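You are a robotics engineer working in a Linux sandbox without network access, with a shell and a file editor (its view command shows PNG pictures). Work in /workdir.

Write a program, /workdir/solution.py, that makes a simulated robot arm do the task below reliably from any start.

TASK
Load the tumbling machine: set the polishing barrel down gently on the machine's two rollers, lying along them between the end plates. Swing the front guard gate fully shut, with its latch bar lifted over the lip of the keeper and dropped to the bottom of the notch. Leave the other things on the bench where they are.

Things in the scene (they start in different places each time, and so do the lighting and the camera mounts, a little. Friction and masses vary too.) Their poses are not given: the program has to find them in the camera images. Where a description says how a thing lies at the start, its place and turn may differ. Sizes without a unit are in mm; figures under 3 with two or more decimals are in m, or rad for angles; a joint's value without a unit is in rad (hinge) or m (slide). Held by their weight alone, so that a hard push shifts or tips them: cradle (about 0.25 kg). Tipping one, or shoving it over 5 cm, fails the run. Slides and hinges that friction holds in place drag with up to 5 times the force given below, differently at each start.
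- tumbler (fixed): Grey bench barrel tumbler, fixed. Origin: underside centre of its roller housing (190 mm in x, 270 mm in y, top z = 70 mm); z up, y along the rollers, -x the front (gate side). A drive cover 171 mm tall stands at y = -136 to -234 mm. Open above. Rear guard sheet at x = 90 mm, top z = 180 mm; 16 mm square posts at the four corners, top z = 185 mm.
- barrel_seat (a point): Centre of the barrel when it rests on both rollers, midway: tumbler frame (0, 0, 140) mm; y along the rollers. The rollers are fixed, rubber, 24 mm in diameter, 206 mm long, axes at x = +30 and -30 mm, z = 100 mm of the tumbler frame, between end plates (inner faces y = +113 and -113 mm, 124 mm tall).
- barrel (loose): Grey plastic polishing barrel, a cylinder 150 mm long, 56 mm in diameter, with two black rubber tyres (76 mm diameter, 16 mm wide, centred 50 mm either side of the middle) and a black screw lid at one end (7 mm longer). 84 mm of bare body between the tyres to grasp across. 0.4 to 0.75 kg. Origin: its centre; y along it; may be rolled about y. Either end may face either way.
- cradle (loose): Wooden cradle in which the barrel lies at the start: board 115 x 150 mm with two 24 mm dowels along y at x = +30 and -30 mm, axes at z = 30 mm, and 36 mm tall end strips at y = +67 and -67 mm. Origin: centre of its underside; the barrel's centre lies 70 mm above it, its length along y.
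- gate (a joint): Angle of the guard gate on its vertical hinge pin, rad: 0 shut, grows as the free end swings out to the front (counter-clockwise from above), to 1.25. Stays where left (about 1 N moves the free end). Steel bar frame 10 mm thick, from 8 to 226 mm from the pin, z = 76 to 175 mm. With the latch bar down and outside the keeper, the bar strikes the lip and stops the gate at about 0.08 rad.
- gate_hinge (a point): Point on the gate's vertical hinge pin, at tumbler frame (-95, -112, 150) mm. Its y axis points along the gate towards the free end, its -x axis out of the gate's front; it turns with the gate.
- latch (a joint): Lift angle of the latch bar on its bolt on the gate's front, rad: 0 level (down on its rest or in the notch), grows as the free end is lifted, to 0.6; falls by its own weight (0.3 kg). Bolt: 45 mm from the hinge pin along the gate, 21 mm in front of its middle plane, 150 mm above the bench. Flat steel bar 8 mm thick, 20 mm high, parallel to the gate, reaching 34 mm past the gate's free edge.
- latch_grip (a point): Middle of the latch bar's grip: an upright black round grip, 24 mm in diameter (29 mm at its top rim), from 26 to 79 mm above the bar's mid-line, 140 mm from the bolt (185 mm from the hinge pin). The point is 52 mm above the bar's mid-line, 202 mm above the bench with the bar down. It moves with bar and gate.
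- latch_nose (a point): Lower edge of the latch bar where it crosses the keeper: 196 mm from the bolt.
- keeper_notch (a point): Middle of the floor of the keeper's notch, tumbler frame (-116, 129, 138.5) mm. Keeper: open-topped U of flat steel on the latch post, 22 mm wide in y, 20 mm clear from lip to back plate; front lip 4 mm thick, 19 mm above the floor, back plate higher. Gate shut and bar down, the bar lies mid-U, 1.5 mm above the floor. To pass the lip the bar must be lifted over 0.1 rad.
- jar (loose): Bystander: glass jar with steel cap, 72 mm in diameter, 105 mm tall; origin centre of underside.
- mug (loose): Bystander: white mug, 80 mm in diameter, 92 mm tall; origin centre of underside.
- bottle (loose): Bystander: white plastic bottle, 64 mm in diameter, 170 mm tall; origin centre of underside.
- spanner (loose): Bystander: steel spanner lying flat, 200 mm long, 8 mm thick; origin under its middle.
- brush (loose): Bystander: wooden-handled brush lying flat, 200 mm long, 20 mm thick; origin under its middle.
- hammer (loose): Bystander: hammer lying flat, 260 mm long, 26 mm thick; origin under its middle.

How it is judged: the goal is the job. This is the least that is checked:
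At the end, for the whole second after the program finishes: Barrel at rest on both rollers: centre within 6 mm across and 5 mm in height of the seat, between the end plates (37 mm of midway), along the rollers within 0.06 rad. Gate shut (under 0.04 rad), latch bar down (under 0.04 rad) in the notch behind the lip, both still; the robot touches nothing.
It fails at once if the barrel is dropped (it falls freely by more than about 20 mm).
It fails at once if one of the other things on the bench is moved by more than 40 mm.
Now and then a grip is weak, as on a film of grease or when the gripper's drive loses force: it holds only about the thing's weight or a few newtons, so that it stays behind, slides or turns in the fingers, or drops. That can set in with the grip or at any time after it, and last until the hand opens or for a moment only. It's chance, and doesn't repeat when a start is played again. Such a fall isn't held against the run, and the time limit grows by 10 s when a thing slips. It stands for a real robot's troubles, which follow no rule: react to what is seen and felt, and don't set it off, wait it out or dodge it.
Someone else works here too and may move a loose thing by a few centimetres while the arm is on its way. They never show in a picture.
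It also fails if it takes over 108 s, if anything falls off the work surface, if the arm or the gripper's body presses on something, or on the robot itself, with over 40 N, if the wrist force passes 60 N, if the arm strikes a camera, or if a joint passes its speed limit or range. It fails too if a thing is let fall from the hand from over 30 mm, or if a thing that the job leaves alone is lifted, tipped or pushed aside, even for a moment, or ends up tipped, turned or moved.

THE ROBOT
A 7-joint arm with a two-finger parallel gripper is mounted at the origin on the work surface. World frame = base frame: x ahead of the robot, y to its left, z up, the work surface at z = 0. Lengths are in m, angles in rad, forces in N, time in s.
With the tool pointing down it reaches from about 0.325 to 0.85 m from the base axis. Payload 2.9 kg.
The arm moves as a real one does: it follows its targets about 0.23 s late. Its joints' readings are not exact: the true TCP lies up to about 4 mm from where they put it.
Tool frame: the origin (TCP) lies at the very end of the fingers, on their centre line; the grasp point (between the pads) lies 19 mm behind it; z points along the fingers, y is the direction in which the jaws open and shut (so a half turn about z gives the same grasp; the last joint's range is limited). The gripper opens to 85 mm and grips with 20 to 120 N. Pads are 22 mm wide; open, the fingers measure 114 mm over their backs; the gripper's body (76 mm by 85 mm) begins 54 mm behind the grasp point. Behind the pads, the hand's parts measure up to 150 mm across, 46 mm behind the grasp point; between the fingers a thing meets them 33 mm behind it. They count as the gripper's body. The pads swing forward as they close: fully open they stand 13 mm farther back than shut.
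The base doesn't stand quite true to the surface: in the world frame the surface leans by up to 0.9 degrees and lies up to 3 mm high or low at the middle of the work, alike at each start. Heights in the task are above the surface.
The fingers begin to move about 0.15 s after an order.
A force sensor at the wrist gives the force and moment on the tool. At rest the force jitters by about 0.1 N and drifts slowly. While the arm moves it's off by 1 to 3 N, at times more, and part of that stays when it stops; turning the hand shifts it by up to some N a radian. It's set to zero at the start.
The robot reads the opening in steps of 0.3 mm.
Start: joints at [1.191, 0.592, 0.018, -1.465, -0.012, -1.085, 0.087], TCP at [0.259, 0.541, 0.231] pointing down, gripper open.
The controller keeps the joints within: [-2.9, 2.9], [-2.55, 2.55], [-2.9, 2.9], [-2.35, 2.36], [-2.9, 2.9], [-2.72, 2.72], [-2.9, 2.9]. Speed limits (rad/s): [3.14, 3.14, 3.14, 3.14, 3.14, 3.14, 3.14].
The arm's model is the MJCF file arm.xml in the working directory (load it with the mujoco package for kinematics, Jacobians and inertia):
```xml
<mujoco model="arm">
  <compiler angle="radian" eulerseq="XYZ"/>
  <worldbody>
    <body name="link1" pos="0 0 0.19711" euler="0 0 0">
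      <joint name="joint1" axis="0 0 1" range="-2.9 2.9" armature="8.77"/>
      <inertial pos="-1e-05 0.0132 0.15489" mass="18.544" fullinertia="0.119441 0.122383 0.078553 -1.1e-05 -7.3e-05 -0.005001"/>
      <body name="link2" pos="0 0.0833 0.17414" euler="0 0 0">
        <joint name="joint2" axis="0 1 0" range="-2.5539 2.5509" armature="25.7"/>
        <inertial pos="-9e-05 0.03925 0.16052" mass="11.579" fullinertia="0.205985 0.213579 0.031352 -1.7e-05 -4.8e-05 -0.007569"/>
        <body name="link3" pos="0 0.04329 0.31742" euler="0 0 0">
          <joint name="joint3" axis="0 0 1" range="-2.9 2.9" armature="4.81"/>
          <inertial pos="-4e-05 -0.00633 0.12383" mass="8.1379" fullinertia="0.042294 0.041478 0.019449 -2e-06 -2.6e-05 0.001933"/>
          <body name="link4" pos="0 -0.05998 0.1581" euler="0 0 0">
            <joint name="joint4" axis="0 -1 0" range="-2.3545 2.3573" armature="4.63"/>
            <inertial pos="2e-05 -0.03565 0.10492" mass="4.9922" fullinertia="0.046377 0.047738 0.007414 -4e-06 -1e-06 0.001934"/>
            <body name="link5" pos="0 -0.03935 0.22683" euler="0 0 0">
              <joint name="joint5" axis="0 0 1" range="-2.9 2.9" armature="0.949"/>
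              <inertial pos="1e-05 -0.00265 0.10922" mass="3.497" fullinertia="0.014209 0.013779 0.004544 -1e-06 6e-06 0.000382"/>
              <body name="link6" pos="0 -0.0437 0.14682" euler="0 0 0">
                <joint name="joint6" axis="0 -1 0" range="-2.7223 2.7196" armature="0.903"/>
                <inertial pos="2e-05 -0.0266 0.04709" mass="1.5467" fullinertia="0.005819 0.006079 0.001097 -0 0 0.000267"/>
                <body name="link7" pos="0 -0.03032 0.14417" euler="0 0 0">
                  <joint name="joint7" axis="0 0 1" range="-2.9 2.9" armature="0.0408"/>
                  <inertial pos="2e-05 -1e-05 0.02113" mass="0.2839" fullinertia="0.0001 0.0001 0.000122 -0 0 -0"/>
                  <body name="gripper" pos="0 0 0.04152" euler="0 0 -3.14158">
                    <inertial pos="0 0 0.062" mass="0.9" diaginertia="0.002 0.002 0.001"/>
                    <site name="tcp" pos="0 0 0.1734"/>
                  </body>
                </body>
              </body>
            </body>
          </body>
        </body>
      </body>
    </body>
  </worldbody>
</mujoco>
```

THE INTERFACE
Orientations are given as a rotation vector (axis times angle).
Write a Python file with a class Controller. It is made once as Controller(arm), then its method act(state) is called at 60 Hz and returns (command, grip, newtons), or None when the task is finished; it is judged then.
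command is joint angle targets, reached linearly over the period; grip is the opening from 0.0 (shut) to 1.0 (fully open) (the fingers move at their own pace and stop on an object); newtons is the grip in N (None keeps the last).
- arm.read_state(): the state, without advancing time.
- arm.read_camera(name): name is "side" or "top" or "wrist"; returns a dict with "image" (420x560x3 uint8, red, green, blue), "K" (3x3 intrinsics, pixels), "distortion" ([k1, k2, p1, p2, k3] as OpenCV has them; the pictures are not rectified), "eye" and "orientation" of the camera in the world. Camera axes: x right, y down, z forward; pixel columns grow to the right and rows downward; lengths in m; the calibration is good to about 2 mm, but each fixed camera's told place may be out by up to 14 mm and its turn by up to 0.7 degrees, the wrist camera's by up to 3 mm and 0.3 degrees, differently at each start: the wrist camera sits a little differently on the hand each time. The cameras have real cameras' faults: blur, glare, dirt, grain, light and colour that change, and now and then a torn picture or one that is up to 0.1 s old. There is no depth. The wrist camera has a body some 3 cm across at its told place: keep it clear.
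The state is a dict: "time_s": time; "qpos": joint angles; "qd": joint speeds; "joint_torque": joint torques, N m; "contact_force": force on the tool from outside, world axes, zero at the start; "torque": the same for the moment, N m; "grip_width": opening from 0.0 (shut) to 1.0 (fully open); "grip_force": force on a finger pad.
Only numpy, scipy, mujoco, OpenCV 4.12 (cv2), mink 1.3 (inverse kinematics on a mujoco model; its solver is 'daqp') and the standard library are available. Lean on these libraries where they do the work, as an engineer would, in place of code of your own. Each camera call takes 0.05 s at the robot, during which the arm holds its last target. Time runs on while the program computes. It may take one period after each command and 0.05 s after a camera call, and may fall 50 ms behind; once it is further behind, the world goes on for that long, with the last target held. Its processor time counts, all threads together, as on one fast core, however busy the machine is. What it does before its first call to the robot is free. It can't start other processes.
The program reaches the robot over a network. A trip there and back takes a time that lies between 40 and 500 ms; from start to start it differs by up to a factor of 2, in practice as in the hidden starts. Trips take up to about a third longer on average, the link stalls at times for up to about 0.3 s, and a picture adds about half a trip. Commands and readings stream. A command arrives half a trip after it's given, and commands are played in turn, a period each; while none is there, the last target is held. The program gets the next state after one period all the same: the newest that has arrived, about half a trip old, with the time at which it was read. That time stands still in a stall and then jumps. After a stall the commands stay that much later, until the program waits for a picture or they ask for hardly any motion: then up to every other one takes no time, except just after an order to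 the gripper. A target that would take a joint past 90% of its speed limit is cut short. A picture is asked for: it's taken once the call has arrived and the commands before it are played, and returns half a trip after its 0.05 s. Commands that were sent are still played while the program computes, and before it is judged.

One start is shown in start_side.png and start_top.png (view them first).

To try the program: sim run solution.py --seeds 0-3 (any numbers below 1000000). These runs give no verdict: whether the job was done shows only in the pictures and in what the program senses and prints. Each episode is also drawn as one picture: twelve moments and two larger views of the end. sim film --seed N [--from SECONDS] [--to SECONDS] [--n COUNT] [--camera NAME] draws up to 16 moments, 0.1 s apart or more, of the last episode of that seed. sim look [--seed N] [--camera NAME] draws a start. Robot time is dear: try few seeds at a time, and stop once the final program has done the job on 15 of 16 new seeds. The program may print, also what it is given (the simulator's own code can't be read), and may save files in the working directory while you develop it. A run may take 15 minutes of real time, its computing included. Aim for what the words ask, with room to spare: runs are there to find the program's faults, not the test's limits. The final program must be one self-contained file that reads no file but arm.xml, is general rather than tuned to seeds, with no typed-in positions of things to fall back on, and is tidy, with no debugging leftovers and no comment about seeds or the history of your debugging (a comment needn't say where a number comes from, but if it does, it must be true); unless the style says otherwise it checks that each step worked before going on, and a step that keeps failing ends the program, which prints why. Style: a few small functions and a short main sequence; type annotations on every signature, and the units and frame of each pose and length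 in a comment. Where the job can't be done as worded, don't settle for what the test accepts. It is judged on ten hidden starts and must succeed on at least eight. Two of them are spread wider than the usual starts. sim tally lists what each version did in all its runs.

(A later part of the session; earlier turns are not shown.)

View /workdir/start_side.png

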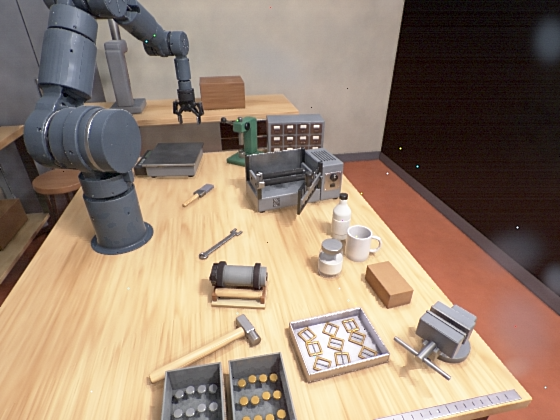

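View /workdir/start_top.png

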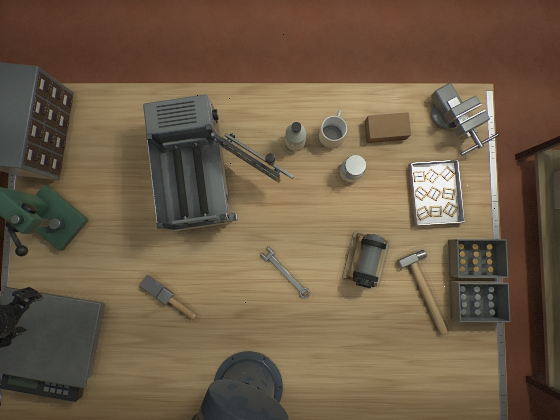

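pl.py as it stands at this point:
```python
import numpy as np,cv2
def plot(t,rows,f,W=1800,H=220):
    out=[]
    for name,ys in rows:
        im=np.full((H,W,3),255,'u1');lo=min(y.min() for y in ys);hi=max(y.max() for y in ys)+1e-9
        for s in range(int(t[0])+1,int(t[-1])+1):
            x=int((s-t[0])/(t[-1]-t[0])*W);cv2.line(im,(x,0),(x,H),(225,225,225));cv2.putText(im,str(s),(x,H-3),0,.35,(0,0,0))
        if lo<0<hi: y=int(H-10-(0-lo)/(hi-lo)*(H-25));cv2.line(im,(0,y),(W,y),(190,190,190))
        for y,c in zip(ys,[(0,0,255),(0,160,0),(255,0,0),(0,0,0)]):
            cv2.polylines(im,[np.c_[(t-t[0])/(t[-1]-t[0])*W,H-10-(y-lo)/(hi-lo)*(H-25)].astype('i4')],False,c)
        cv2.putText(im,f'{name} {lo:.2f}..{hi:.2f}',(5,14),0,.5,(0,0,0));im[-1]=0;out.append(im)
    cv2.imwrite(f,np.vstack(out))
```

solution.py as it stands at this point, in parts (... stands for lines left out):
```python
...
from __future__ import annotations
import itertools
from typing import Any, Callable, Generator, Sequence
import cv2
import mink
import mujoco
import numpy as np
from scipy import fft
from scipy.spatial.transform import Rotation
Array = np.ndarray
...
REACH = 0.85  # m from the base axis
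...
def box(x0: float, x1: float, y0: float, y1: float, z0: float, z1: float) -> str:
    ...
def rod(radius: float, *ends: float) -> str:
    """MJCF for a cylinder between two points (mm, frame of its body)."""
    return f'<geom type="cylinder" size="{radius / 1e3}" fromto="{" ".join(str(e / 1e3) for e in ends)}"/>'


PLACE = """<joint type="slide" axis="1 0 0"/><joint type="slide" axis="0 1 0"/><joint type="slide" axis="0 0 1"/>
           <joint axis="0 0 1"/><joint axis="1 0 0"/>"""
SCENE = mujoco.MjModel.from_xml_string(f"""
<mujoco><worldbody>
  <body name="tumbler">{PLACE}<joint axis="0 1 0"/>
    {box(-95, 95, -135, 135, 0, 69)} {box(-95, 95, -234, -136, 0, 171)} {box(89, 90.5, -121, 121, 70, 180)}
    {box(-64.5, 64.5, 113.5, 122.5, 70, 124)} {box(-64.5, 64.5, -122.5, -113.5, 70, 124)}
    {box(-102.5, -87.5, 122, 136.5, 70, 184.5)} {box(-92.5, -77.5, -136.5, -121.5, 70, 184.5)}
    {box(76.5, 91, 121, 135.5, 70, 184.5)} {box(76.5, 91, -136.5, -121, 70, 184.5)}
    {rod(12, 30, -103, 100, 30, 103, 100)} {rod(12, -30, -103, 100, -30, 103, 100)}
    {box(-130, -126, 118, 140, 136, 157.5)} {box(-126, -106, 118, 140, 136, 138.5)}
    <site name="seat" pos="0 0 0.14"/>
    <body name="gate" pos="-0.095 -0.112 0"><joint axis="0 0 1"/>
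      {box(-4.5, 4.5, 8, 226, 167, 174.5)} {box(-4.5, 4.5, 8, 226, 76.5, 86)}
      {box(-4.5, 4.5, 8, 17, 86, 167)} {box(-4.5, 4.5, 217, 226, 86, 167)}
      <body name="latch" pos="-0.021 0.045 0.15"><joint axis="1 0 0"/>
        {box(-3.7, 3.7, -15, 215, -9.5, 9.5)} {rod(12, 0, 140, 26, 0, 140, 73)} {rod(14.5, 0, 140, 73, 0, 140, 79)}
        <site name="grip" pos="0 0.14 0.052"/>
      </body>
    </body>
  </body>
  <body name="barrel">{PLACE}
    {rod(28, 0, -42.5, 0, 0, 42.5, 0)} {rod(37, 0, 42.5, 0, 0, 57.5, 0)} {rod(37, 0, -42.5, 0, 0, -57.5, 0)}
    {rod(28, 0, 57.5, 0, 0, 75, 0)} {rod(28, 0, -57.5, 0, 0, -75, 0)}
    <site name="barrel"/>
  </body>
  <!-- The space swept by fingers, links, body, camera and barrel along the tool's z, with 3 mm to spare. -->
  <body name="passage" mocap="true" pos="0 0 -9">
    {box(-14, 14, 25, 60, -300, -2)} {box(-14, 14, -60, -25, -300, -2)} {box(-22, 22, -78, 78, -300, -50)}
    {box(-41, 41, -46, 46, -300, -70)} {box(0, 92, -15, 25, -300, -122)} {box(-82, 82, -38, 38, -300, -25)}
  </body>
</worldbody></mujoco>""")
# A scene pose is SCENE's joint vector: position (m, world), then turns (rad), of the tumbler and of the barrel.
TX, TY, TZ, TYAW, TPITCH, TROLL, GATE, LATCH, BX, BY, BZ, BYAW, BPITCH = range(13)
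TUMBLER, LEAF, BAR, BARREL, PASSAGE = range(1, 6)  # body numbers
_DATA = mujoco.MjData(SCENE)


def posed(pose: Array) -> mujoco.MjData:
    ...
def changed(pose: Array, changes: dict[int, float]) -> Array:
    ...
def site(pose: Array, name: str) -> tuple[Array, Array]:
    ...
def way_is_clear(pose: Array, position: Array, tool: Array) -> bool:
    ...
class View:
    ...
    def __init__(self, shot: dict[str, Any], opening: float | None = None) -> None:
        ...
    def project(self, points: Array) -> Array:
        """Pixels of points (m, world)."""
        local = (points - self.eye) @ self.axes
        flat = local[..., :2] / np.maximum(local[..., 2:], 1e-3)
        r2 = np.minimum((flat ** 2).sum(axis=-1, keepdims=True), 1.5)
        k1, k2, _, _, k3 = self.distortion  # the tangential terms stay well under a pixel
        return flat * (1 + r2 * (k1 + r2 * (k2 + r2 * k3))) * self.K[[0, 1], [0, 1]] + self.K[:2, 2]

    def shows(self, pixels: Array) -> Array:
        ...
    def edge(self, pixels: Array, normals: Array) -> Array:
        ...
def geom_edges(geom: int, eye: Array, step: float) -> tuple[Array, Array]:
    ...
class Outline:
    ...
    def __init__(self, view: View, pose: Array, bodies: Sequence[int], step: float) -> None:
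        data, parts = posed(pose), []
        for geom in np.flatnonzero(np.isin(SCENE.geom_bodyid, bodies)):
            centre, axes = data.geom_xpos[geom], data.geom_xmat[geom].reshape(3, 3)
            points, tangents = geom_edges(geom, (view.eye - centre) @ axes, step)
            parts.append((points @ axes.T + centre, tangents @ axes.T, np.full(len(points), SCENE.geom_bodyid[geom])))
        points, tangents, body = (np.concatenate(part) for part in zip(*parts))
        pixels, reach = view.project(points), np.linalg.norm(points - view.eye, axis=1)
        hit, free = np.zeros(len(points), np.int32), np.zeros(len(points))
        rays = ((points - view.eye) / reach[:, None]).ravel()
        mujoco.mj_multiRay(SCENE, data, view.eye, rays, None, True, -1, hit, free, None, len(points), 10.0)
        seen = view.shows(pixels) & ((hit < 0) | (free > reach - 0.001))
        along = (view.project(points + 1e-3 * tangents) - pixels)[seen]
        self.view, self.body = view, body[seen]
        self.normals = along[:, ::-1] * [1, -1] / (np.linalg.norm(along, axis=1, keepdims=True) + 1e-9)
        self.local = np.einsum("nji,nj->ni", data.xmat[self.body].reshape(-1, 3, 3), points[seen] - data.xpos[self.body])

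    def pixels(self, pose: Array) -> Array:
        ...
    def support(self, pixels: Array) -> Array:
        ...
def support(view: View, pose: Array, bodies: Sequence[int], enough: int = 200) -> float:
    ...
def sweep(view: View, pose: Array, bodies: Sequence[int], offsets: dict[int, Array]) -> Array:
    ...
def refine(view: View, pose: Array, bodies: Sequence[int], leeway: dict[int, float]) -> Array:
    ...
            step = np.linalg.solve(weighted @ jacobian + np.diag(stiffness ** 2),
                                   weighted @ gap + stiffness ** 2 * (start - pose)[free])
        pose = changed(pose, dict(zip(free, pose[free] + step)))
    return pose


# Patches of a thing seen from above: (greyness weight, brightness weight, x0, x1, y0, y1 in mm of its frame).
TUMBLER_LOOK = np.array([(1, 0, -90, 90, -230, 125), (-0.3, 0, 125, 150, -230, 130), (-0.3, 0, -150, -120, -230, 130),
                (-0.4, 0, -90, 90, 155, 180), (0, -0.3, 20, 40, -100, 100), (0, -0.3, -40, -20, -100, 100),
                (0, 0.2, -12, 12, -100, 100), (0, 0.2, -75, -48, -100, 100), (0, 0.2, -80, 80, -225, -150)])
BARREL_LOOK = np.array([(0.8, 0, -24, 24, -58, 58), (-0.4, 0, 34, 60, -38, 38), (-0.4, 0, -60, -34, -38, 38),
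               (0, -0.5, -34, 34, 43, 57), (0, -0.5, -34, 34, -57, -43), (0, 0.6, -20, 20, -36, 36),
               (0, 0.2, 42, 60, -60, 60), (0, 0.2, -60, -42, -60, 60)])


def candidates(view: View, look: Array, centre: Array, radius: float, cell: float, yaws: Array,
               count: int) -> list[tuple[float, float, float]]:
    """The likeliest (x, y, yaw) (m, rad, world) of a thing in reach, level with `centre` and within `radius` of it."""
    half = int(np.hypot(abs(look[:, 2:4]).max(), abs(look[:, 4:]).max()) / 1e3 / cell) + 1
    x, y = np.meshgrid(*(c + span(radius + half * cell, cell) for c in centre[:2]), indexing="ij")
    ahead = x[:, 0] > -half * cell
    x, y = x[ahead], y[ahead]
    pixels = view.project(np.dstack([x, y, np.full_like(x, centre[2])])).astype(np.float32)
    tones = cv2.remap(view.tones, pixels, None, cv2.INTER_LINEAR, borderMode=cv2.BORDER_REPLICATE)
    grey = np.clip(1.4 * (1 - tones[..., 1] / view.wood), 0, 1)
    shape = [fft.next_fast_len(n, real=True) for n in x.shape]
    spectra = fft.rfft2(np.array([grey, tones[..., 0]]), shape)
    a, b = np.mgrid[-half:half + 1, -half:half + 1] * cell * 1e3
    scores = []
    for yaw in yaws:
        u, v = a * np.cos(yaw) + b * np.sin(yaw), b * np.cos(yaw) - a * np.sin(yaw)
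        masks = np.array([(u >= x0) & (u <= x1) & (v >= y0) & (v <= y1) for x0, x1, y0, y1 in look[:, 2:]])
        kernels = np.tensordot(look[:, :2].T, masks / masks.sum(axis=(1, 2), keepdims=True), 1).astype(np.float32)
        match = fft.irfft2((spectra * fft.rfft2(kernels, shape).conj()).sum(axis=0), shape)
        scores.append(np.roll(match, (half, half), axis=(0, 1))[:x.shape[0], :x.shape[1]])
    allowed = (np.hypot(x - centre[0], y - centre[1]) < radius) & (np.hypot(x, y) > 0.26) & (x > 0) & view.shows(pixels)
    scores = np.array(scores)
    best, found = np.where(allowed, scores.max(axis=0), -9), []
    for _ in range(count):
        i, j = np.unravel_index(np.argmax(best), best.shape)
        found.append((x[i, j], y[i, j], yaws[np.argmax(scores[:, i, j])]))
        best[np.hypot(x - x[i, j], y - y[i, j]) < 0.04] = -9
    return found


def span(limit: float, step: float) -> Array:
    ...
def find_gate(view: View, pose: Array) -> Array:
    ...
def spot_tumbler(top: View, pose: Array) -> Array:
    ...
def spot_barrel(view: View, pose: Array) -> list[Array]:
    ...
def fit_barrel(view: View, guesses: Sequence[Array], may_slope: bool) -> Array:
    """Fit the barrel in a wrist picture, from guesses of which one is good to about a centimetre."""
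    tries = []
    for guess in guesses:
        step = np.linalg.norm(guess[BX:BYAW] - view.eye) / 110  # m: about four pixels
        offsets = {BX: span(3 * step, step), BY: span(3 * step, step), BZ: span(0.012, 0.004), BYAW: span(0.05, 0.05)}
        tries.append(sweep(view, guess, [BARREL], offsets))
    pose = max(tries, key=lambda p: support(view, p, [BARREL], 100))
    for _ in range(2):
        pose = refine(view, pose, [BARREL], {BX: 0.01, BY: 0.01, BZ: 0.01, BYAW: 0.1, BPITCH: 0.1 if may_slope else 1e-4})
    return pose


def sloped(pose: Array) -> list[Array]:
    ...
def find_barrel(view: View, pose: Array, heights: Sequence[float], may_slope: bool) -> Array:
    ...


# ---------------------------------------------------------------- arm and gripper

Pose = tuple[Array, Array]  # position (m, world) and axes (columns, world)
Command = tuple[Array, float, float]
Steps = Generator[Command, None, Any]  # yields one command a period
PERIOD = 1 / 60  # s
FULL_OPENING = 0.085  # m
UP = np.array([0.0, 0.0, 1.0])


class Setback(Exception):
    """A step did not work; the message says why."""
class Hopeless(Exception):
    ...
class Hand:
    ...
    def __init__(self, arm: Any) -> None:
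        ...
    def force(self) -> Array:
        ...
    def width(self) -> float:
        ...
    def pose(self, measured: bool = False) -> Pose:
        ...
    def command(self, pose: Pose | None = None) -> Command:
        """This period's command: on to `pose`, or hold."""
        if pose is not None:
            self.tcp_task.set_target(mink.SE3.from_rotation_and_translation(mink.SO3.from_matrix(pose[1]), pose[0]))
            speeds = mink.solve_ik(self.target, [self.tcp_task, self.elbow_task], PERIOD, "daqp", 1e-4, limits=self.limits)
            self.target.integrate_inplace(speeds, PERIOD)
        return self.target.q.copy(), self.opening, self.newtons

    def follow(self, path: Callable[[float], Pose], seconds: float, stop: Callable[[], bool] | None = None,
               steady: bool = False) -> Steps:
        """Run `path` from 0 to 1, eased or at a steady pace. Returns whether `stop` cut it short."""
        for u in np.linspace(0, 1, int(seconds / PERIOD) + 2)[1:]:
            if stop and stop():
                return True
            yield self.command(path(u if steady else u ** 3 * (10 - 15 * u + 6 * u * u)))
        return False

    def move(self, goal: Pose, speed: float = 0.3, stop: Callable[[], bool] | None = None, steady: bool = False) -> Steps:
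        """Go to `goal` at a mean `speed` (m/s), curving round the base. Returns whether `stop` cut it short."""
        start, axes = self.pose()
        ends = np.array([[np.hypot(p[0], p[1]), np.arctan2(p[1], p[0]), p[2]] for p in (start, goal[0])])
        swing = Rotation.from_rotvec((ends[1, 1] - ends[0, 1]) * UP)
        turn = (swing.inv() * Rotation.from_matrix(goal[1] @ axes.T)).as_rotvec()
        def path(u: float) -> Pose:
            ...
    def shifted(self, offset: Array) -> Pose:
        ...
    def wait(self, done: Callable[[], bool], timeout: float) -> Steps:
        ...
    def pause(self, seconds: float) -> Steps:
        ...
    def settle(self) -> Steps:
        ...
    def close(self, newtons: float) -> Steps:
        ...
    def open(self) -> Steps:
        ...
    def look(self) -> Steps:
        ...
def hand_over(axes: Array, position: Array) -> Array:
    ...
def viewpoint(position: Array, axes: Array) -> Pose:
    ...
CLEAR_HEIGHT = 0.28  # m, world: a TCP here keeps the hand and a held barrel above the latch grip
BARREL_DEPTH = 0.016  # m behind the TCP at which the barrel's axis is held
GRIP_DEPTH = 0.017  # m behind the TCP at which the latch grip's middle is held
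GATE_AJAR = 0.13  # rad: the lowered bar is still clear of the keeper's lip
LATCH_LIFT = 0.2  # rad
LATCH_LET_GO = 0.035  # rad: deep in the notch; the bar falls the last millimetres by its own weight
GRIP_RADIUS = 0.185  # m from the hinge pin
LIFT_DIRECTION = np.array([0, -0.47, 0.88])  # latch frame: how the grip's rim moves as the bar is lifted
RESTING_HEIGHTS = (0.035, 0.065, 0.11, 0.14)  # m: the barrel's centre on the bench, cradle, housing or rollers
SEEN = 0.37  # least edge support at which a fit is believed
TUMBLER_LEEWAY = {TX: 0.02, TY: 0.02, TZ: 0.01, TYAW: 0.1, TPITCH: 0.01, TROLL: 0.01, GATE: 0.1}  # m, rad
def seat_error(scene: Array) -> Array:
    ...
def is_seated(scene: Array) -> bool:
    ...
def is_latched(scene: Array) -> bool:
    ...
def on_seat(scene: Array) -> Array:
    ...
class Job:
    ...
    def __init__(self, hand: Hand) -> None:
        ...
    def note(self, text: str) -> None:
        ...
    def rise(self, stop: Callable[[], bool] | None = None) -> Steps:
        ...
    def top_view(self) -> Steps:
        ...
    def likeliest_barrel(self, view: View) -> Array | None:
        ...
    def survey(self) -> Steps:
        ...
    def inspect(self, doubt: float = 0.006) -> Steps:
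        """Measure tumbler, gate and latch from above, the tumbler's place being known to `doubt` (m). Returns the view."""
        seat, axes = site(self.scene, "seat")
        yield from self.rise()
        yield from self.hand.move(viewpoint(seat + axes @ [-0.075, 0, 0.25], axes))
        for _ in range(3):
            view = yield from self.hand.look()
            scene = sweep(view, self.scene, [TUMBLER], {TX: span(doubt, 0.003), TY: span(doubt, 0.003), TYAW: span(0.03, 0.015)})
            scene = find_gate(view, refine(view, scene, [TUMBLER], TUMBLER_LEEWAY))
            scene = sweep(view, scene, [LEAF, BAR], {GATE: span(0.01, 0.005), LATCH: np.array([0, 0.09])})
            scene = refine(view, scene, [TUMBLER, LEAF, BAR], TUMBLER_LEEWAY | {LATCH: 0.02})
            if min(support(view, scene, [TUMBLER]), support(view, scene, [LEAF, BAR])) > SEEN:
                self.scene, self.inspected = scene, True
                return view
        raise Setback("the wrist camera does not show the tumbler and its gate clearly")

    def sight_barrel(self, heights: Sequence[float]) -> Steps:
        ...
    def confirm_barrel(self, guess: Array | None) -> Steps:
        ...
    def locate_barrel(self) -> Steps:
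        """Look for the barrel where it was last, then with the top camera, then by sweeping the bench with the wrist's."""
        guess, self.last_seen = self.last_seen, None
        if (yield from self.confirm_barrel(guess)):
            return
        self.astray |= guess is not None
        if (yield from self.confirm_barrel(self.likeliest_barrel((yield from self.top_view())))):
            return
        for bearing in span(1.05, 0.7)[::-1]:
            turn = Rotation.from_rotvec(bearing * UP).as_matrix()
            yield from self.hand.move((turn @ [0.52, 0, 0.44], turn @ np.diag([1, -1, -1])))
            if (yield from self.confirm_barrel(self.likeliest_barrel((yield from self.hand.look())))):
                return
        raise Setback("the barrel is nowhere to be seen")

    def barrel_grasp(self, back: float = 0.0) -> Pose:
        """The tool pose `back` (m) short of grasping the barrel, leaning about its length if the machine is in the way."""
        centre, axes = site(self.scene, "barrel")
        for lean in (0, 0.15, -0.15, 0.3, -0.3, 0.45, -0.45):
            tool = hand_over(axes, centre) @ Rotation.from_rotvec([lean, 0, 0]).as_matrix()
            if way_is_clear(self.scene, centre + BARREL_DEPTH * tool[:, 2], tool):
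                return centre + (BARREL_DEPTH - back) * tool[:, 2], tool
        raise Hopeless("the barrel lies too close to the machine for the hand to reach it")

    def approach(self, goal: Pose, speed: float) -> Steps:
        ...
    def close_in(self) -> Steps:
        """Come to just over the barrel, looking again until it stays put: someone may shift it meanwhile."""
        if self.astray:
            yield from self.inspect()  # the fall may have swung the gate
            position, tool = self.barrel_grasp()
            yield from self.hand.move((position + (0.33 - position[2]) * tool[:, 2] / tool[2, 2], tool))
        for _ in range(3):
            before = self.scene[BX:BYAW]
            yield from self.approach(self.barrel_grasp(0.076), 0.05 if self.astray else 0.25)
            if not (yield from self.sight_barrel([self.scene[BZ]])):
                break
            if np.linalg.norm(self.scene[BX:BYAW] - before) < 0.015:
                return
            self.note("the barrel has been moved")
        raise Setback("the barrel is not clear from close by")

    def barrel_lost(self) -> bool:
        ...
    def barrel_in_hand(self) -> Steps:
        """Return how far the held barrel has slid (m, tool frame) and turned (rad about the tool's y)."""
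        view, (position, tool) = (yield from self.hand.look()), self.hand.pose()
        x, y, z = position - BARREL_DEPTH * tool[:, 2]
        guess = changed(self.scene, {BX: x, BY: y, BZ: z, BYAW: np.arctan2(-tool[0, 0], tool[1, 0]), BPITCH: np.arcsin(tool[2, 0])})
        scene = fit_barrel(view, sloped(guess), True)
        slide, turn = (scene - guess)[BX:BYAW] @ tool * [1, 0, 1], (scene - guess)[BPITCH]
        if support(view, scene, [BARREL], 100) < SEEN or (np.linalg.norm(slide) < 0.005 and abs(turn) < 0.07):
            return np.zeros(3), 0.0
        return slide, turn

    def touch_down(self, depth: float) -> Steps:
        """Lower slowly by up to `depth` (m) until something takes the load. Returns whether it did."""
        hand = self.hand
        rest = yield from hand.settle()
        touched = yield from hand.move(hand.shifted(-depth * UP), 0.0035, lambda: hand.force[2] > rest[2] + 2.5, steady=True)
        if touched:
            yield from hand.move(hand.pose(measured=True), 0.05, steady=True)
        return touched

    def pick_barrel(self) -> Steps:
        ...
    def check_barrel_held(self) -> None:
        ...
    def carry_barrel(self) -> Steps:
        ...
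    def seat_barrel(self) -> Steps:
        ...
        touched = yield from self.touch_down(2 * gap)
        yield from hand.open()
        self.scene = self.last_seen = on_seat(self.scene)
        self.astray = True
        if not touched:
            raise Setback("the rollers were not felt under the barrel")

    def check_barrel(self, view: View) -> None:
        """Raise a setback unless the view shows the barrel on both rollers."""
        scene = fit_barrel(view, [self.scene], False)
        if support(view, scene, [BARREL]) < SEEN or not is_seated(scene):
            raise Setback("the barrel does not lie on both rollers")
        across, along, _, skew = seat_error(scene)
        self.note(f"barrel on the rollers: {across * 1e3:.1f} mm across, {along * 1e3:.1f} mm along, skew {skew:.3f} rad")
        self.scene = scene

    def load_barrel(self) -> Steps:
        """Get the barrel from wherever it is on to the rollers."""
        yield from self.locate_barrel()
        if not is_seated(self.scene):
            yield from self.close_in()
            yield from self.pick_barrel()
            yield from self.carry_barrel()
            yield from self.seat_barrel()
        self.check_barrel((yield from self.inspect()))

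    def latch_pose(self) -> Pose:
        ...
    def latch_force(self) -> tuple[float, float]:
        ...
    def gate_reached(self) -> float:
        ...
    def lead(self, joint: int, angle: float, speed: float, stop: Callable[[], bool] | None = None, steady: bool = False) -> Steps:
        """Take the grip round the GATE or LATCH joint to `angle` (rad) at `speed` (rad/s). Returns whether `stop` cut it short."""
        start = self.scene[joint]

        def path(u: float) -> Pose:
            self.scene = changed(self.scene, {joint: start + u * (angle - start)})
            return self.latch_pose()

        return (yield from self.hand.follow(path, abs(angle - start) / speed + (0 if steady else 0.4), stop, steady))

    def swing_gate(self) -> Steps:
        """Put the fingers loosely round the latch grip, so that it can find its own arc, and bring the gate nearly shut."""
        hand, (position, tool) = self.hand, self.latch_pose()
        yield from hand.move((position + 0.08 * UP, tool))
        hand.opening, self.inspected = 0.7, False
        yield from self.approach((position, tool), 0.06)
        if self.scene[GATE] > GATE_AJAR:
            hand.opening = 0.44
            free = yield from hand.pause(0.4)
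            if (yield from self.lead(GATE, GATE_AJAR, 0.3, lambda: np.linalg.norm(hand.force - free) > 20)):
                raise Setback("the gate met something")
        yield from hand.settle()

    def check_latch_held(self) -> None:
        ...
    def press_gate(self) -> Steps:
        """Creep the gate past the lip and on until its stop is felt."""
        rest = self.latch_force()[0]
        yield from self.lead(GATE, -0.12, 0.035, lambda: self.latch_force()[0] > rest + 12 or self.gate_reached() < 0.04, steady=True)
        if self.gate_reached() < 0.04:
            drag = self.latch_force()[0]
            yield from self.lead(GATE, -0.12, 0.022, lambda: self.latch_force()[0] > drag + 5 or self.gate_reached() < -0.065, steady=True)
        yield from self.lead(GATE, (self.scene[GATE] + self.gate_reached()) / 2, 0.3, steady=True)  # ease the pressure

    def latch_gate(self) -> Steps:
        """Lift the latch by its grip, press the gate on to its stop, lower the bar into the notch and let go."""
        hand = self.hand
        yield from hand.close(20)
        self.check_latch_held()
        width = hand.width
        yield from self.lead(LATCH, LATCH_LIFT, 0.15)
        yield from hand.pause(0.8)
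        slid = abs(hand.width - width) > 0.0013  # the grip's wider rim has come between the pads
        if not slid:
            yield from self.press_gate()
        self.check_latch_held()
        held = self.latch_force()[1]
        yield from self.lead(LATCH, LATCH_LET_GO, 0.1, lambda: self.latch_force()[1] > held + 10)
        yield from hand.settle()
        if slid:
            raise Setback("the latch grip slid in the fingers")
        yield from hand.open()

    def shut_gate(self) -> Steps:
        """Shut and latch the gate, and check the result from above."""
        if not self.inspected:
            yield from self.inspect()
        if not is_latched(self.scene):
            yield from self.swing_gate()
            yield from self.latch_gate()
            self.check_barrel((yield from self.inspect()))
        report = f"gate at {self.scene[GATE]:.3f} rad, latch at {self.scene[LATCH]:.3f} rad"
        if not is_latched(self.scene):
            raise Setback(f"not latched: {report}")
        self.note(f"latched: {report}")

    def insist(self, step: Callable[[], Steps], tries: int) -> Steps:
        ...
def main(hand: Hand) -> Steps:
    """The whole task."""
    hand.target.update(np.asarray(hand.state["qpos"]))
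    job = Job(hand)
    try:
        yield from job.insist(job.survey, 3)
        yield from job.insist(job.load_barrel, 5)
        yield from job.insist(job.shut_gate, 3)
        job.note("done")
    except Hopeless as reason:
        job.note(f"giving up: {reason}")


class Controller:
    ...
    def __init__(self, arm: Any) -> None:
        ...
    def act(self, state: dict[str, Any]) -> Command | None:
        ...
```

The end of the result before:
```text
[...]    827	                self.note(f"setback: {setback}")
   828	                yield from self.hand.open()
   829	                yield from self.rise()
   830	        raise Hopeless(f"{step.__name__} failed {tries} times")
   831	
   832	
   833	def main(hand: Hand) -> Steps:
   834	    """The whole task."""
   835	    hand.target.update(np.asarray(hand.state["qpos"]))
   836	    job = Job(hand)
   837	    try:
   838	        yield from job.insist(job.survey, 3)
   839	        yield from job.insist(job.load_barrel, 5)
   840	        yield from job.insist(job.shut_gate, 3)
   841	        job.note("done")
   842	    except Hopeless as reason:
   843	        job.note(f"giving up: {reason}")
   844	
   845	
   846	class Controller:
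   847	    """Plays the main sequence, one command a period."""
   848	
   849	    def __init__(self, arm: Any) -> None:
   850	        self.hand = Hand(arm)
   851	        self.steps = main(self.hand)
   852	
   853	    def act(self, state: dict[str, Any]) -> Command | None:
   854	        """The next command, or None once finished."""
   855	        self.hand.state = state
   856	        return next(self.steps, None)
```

```bash
cd /workdir; python - <<'E'
s=open('solution.py').read()
def r(a,b):
    global s
    assert s.count(a)==1,a
    s=s.replace(a,b)
r("            self.check_barrel((yield from self.inspect()))\n        report","            yield from self.inspect()\n        report")
r('''    def check_barrel(self, view: View) -> None:
        """Raise a setback unless the view shows the barrel on both rollers."""
''','''    def check_barrel(self) -> Steps:
        """Look from above, and raise a setback unless the barrel lies on both rollers."""
        view = yield from self.inspect()
''')
r("        self.check_barrel((yield from self.inspect()))\n","        yield from self.check_barrel()\n")
r("        job.note(\"done\")","        yield from job.insist(job.check_barrel, 2)\n        job.note(\"done\")")
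r("stay well under a pixel","stay under a pixel")
r('''<joint axis="0 1 0"/>
    {box(-95''','''<joint axis="0 1 0"/>
    <!-- By line: housing, drive cover and rear sheet; end plates; front posts; rear posts; rollers; keeper. -->
    {box(-95''')
r('''  <body name="barrel">{PLACE}
''','''  <body name="barrel">{PLACE}
    <!-- Bare body and tyres; the two ends, taken as alike. -->
''')
r("along the tool's z, with 3 mm to spare.","along the tool's z, slightly enlarged.")
r("# A scene pose is SCENE's joint vector: position (m, world), then turns (rad), of the tumbler and of the barrel.","# A scene pose is SCENE's joint vector: the tumbler's position (m, world) and turns (rad), the gate and latch angles\n# (rad), then the barrel's position (m, world) and turns (rad).")
r('''        self.local = np.einsum("nji,nj->ni", data.xmat[self.body].reshape(-1, 3, 3), points[seen] - data.xpos[self.body])
''','''        offsets = points[seen] - data.xpos[self.body]
        self.local = np.einsum("nji,nj->ni", data.xmat[self.body].reshape(-1, 3, 3), offsets)  # m, each body's frame
''')
a=s.index("TUMBLER_LOOK = ");b=s.index("\n\ndef candidates")
s=s[:a]+'''TUMBLER_LOOK = np.array([
    (1, 0, -90, 90, -230, 125), (-0.3, 0, 125, 150, -230, 130), (-0.3, 0, -150, -120, -230, 130),
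    (-0.4, 0, -90, 90, 155, 180), (0, -0.3, 20, 40, -100, 100), (0, -0.3, -40, -20, -100, 100),
    (0, 0.2, -12, 12, -100, 100), (0, 0.2, -75, -48, -100, 100), (0, 0.2, -80, 80, -225, -150)])
BARREL_LOOK = np.array([
    (0.8, 0, -24, 24, -58, 58), (-0.4, 0, 34, 60, -38, 38), (-0.4, 0, -60, -34, -38, 38),
    (0, -0.5, -34, 34, 43, 57), (0, -0.5, -34, 34, -57, -43), (0, 0.6, -20, 20, -36, 36),
    (0, 0.2, 42, 60, -60, 60), (0, 0.2, -60, -42, -60, 60)])
'''+s[b:]
r('''    for _ in range(2):
        pose = refine(view, pose, [BARREL], {BX: 0.01, BY: 0.01, BZ: 0.01, BYAW: 0.1, BPITCH: 0.1 if may_slope else 1e-4})
    return pose''','''    leeway = {BX: 0.01, BY: 0.01, BZ: 0.01, BYAW: 0.1, BPITCH: 0.1 if may_slope else 1e-4}
    return refine(view, refine(view, pose, [BARREL], leeway), [BARREL], leeway)''')
r('''            speeds = mink.solve_ik(self.target, [self.tcp_task, self.elbow_task], PERIOD, "daqp", 1e-4, limits=self.limits)''','''            tasks = [self.tcp_task, self.elbow_task]
            speeds = mink.solve_ik(self.target, tasks, PERIOD, "daqp", 1e-4, limits=self.limits)''')
r("PERIOD = 1 / 60","Stop = Callable[[], bool] | None  # a condition that ends a move early\nPERIOD = 1 / 60")
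s=s.replace("stop: Callable[[], bool] | None = None","stop: Stop = None")
r("seconds: float, stop: Stop = None,\n               steady: bool = False)","seconds: float, stop: Stop = None, steady: bool = False)")
r("Measure tumbler, gate and latch from above, the tumbler's place being known to `doubt` (m). Returns the view.","Measure tumbler, gate and latch from above, searching `doubt` (m) to either side. Returns the view.")
r('''        for _ in range(3):
            view = yield from self.hand.look()
            scene = sweep(view, self.scene, [TUMBLER], {TX: span(doubt, 0.003), TY: span(doubt, 0.003), TYAW: span(0.03, 0.015)})
''','''        offsets = {TX: span(doubt, 0.003), TY: span(doubt, 0.003), TYAW: span(0.03, 0.015)}
        for _ in range(3):
            view = yield from self.hand.look()
            scene = sweep(view, self.scene, [TUMBLER], offsets)
''')
r("Look for the barrel where it was last, then with the top camera, then by sweeping the bench with the wrist's.","Look for the barrel where it was last, then with the top camera, then by sweeping over the bench.")
r("short of grasping the barrel, leaning about its length if the machine is in the way.","short of grasping the barrel, leaning aside if the machine is in the way.")
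r('''        guess = changed(self.scene, {BX: x, BY: y, BZ: z, BYAW: np.arctan2(-tool[0, 0], tool[1, 0]), BPITCH: np.arcsin(tool[2, 0])})''','''        yaw, pitch = np.arctan2(-tool[0, 0], tool[1, 0]), np.arcsin(tool[2, 0])
        guess = changed(self.scene, {BX: x, BY: y, BZ: z, BYAW: yaw, BPITCH: pitch})''')
r('''        touched = yield from hand.move(hand.shifted(-depth * UP), 0.0035, lambda: hand.force[2] > rest[2] + 2.5, steady=True)''','''        bottom = hand.shifted(-depth * UP)
        touched = yield from hand.move(bottom, 0.0035, lambda: hand.force[2] > rest[2] + 2.5, steady=True)''')
r('''f"barrel on the rollers: {across * 1e3:.1f} mm across, {along * 1e3:.1f} mm along, skew {skew:.3f} rad"''','''f"barrel seated: {across * 1e3:.1f} mm across, {along * 1e3:.1f} mm along, skew {skew:.3f} rad"''')
r("Take the grip round the GATE or LATCH joint to `angle` (rad) at `speed` (rad/s). Returns whether `stop` cut it short.","Take the grip round GATE or LATCH to `angle` (rad) at `speed` (rad/s). Returns whether it was stopped.")
r("Put the fingers loosely round the latch grip, so that it can find its own arc, and bring the gate nearly shut.","Bring the gate nearly shut, with the fingers loose round the latch grip so that it finds its own arc.")
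a=s.index("        rest = self.latch_force()[0]\n");b=s.index("\n    def latch_gate")
s=s[:a]+'''        for until, speed, newtons in ((0.04, 0.035, 12), (-0.065, 0.022, 5)):  # rad, rad/s, N over the force so far
            limit = self.latch_force()[0] + newtons
            yield from self.lead(GATE, -0.12, speed,
                                 lambda: self.latch_force()[0] > limit or self.gate_reached() < until, steady=True)
            if self.gate_reached() >= until:
                break
        yield from self.lead(GATE, (self.scene[GATE] + self.gate_reached()) / 2, 0.3, steady=True)  # ease the pressure
'''+s[b:]
open('solution.py','w').write(s)
E
awk 'length>120{print FILENAME": "FNR": "length}' solution.py; python -c "import solution"; sim run solution.py --seeds 100-103; sim run solution.py --seeds 104-107
```

```text
seed 100: ran (59.95 s, 1.65 s of it while the program computed)
  peaks (forces smoothed over 0.04 s; joint_speed as a share of its limit): {'wrist_N': 23.65, 'joint_speed': 0.35}
  printed:
     17.3 s  barrel lifted, 4.5 N
     32.0 s  barrel seated: -0.7 mm across, -1.8 mm along, skew 0.006 rad
     56.0 s  latched: gate at -0.002 rad, latch at 0.001 rad
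     57.6 s  barrel seated: -0.6 mm across, -1.2 mm along, skew 0.015 rad
     57.6 s  done
seed 101: ran (61.25 s, 1.33 s of it while the program computed)
  peaks (forces smoothed over 0.04 s; joint_speed as a share of its limit): {'wrist_N': 26.95, 'joint_speed': 0.3}
  printed:
     17.0 s  barrel lifted, 4.6 N
     32.5 s  barrel seated: -0.4 mm across, -1.3 mm along, skew 0.004 rad
     57.4 s  latched: gate at 0.019 rad, latch at -0.000 rad
     59.0 s  barrel seated: -0.4 mm across, -1.3 mm along, skew 0.009 rad
     59.0 s  done
seed 102: ran (58.7 s, 2.03 s of it while the program computed)
  peaks (forces smoothed over 0.04 s; joint_speed as a share of its limit): {'wrist_N': 17.33, 'joint_speed': 0.34}
  printed:
     16.6 s  barrel lifted, 6.0 N
     30.9 s  barrel seated: -0.4 mm across, -1.3 mm along, skew 0.005 rad
     55.3 s  latched: gate at -0.003 rad, latch at 0.001 rad
     56.6 s  barrel seated: -0.5 mm across, -1.6 mm along, skew 0.008 rad
     56.6 s  done
seed 103: ran (60.93 s, 1.49 s of it while the program computed)
  peaks (forces smoothed over 0.04 s; joint_speed as a share of its limit): {'wrist_N': 34.41, 'joint_speed': 0.32}
  printed:
     16.9 s  barrel lifted, 6.3 N
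     31.3 s  barrel seated: -1.1 mm across, -0.3 mm along, skew 0.003 rad
     56.8 s  latched: gate at -0.002 rad, latch at 0.002 rad
     58.5 s  barrel seated: -0.9 mm across, -0.1 mm along, skew 0.011 rad
     58.5 s  done
seed 100 drawn, picture: /workdir/pics/film_33_100.png
seed 101 drawn, picture: /workdir/pics/film_33_101.png
seed 102 drawn, picture: /workdir/pics/film_33_102.png
seed 103 drawn, picture: /workdir/pics/film_33_103.png
4 run
seed 104: ran (58.87 s, 2.69 s of it while the program computed)
  peaks (forces smoothed over 0.04 s; joint_speed as a share of its limit): {'wrist_N': 23.49, 'joint_speed': 0.33}
  printed:
     17.0 s  barrel lifted, 5.1 N
     31.6 s  barrel seated: -0.7 mm across, -2.7 mm along, skew 0.010 rad
     55.5 s  latched: gate at -0.001 rad, latch at 0.001 rad
     56.8 s  barrel seated: -0.9 mm across, -3.0 mm along, skew 0.011 rad
     56.8 s  done
seed 105: ran (62.38 s, 3.01 s of it while the program computed)
  peaks (forces smoothed over 0.04 s; joint_speed as a share of its limit): {'wrist_N': 19.15, 'joint_speed': 0.28}
  printed:
     19.4 s  barrel lifted, 4.3 N
     34.1 s  barrel seated: -0.6 mm across, -0.9 mm along, skew 0.021 rad
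     58.2 s  latched: gate at -0.005 rad, latch at 0.002 rad
     59.9 s  barrel seated: -0.4 mm across, -0.9 mm along, skew 0.023 rad
     59.9 s  done
seed 106: ran (59.59 s, 3.09 s of it while the program computed)
  peaks (forces smoothed over 0.04 s; joint_speed as a share of its limit): {'wrist_N': 22.0, 'joint_speed': 0.32}
  printed:
     17.7 s  barrel lifted, 5.8 N
     31.9 s  barrel seated: -0.9 mm across, -2.1 mm along, skew 0.009 rad
     55.8 s  latched: gate at 0.018 rad, latch at 0.003 rad
     57.3 s  barrel seated: -0.6 mm across, -2.0 mm along, skew 0.008 rad
     57.3 s  done
seed 107: ran (60.94 s, 3.09 s of it while the program computed)
  peaks (forces smoothed over 0.04 s; joint_speed as a share of its limit): {'wrist_N': 30.86, 'joint_speed': 0.28}
  printed:
     18.6 s  barrel lifted, 5.0 N
     33.4 s  barrel seated: -0.7 mm across, -2.1 mm along, skew 0.004 rad
     56.9 s  latched: gate at -0.001 rad, latch at 0.003 rad
     58.4 s  barrel seated: -0.9 mm across, -1.4 mm along, skew 0.014 rad
     58.4 s  done
seed 104 drawn, picture: /workdir/pics/film_37_104.png
seed 105 drawn, picture: /workdir/pics/film_37_105.png
seed 106 drawn, picture: /workdir/pics/film_37_106.png
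seed 107 drawn, picture: /workdir/pics/film_37_107.png
4 run
```

```bash
cd /workdir; cat solution.py suffix.py > dev.py; for s in 101 106 103; do sim run dev.py --seeds $s > d/g$s.out & done; wait; cat d/g10[136].out; cat > pg.py <<'E'
import sys,pickle
from pl import *
rows=[]
for f in sys.argv[1:]:
    P,L=pickle.load(open(f,'rb'));t0=L[np.argmax((L[:,4]<30)),0];t=np.arange(-1,17,.02);g=lambda i:np.interp(t+t0,L[:,0],L[:,i])
    y0=g(10)[600]
    rows+=[('push(r) lift(g) |F|(b)',[g(15),g(16),np.sqrt(g(1)**2+g(2)**2+g(3)**2)]),('z',[np.minimum(g(8),.22)*1e3,np.minimum(g(11),.22)*1e3]),('y',[np.minimum(g(7)-y0,.012)*1e3,np.minimum(g(10)-y0,.012)*1e3]),('gate',[g(12)])]
    m=L[:,0]<t0;print(np.linalg.norm(L[m,1:4],axis=1).max())
plot(t,rows,'d/m.png',H=160)
E
python pg.py $(grep -h -o 'd/r_.*pkl' d/g101.out d/g106.out d/g103.out)
```

View /workdir/d/m.png

```text
seed 101: ran (60.16 s, 0.88 s of it while the program computed)
  peaks (forces smoothed over 0.04 s; joint_speed as a share of its limit): {'wrist_N': 25.08, 'joint_speed': 0.32}
  printed:
    d/r_44345.pkl
     16.5 s  barrel lifted, 4.6 N
     31.5 s  barrel seated: -0.5 mm across, -1.3 mm along, skew 0.002 rad
     56.2 s  latched: gate at 0.021 rad, latch at -0.000 rad
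     57.8 s  barrel seated: -0.7 mm across, -0.9 mm along, skew 0.008 rad
     57.8 s  done
seed 101 drawn, picture: /workdir/pics/film_39_101.png
1 run
seed 103: ran (60.17 s, 0.99 s of it while the program computed)
  peaks (forces smoothed over 0.04 s; joint_speed as a share of its limit): {'wrist_N': 33.14, 'joint_speed': 0.32}
  printed:
    d/r_45100.pkl
     16.5 s  barrel lifted, 6.4 N
     30.8 s  barrel seated: -0.9 mm across, -0.8 mm along, skew 0.004 rad
     56.2 s  latched: gate at -0.002 rad, latch at 0.001 rad
     57.8 s  barrel seated: -1.0 mm across, -0.3 mm along, skew 0.007 rad
     57.8 s  done
seed 103 drawn, picture: /workdir/pics/film_40_103.png
1 run
seed 106: ran (57.64 s, 1.0 s of it while the program computed)
  peaks (forces smoothed over 0.04 s; joint_speed as a share of its limit): {'wrist_N': 22.49, 'joint_speed': 0.31}
  printed:
    d/r_43903.pkl
     15.6 s  barrel lifted, 5.9 N
     29.6 s  barrel seated: -0.8 mm across, -1.2 mm along, skew 0.008 rad
     53.9 s  latched: gate at 0.018 rad, latch at 0.004 rad
     55.4 s  barrel seated: -0.8 mm across, -1.2 mm along, skew 0.007 rad
     55.4 s  done
seed 106 drawn, picture: /workdir/pics/film_38_106.png
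1 run
18.570677912106266
14.970067191372458
16.69567483216022
```

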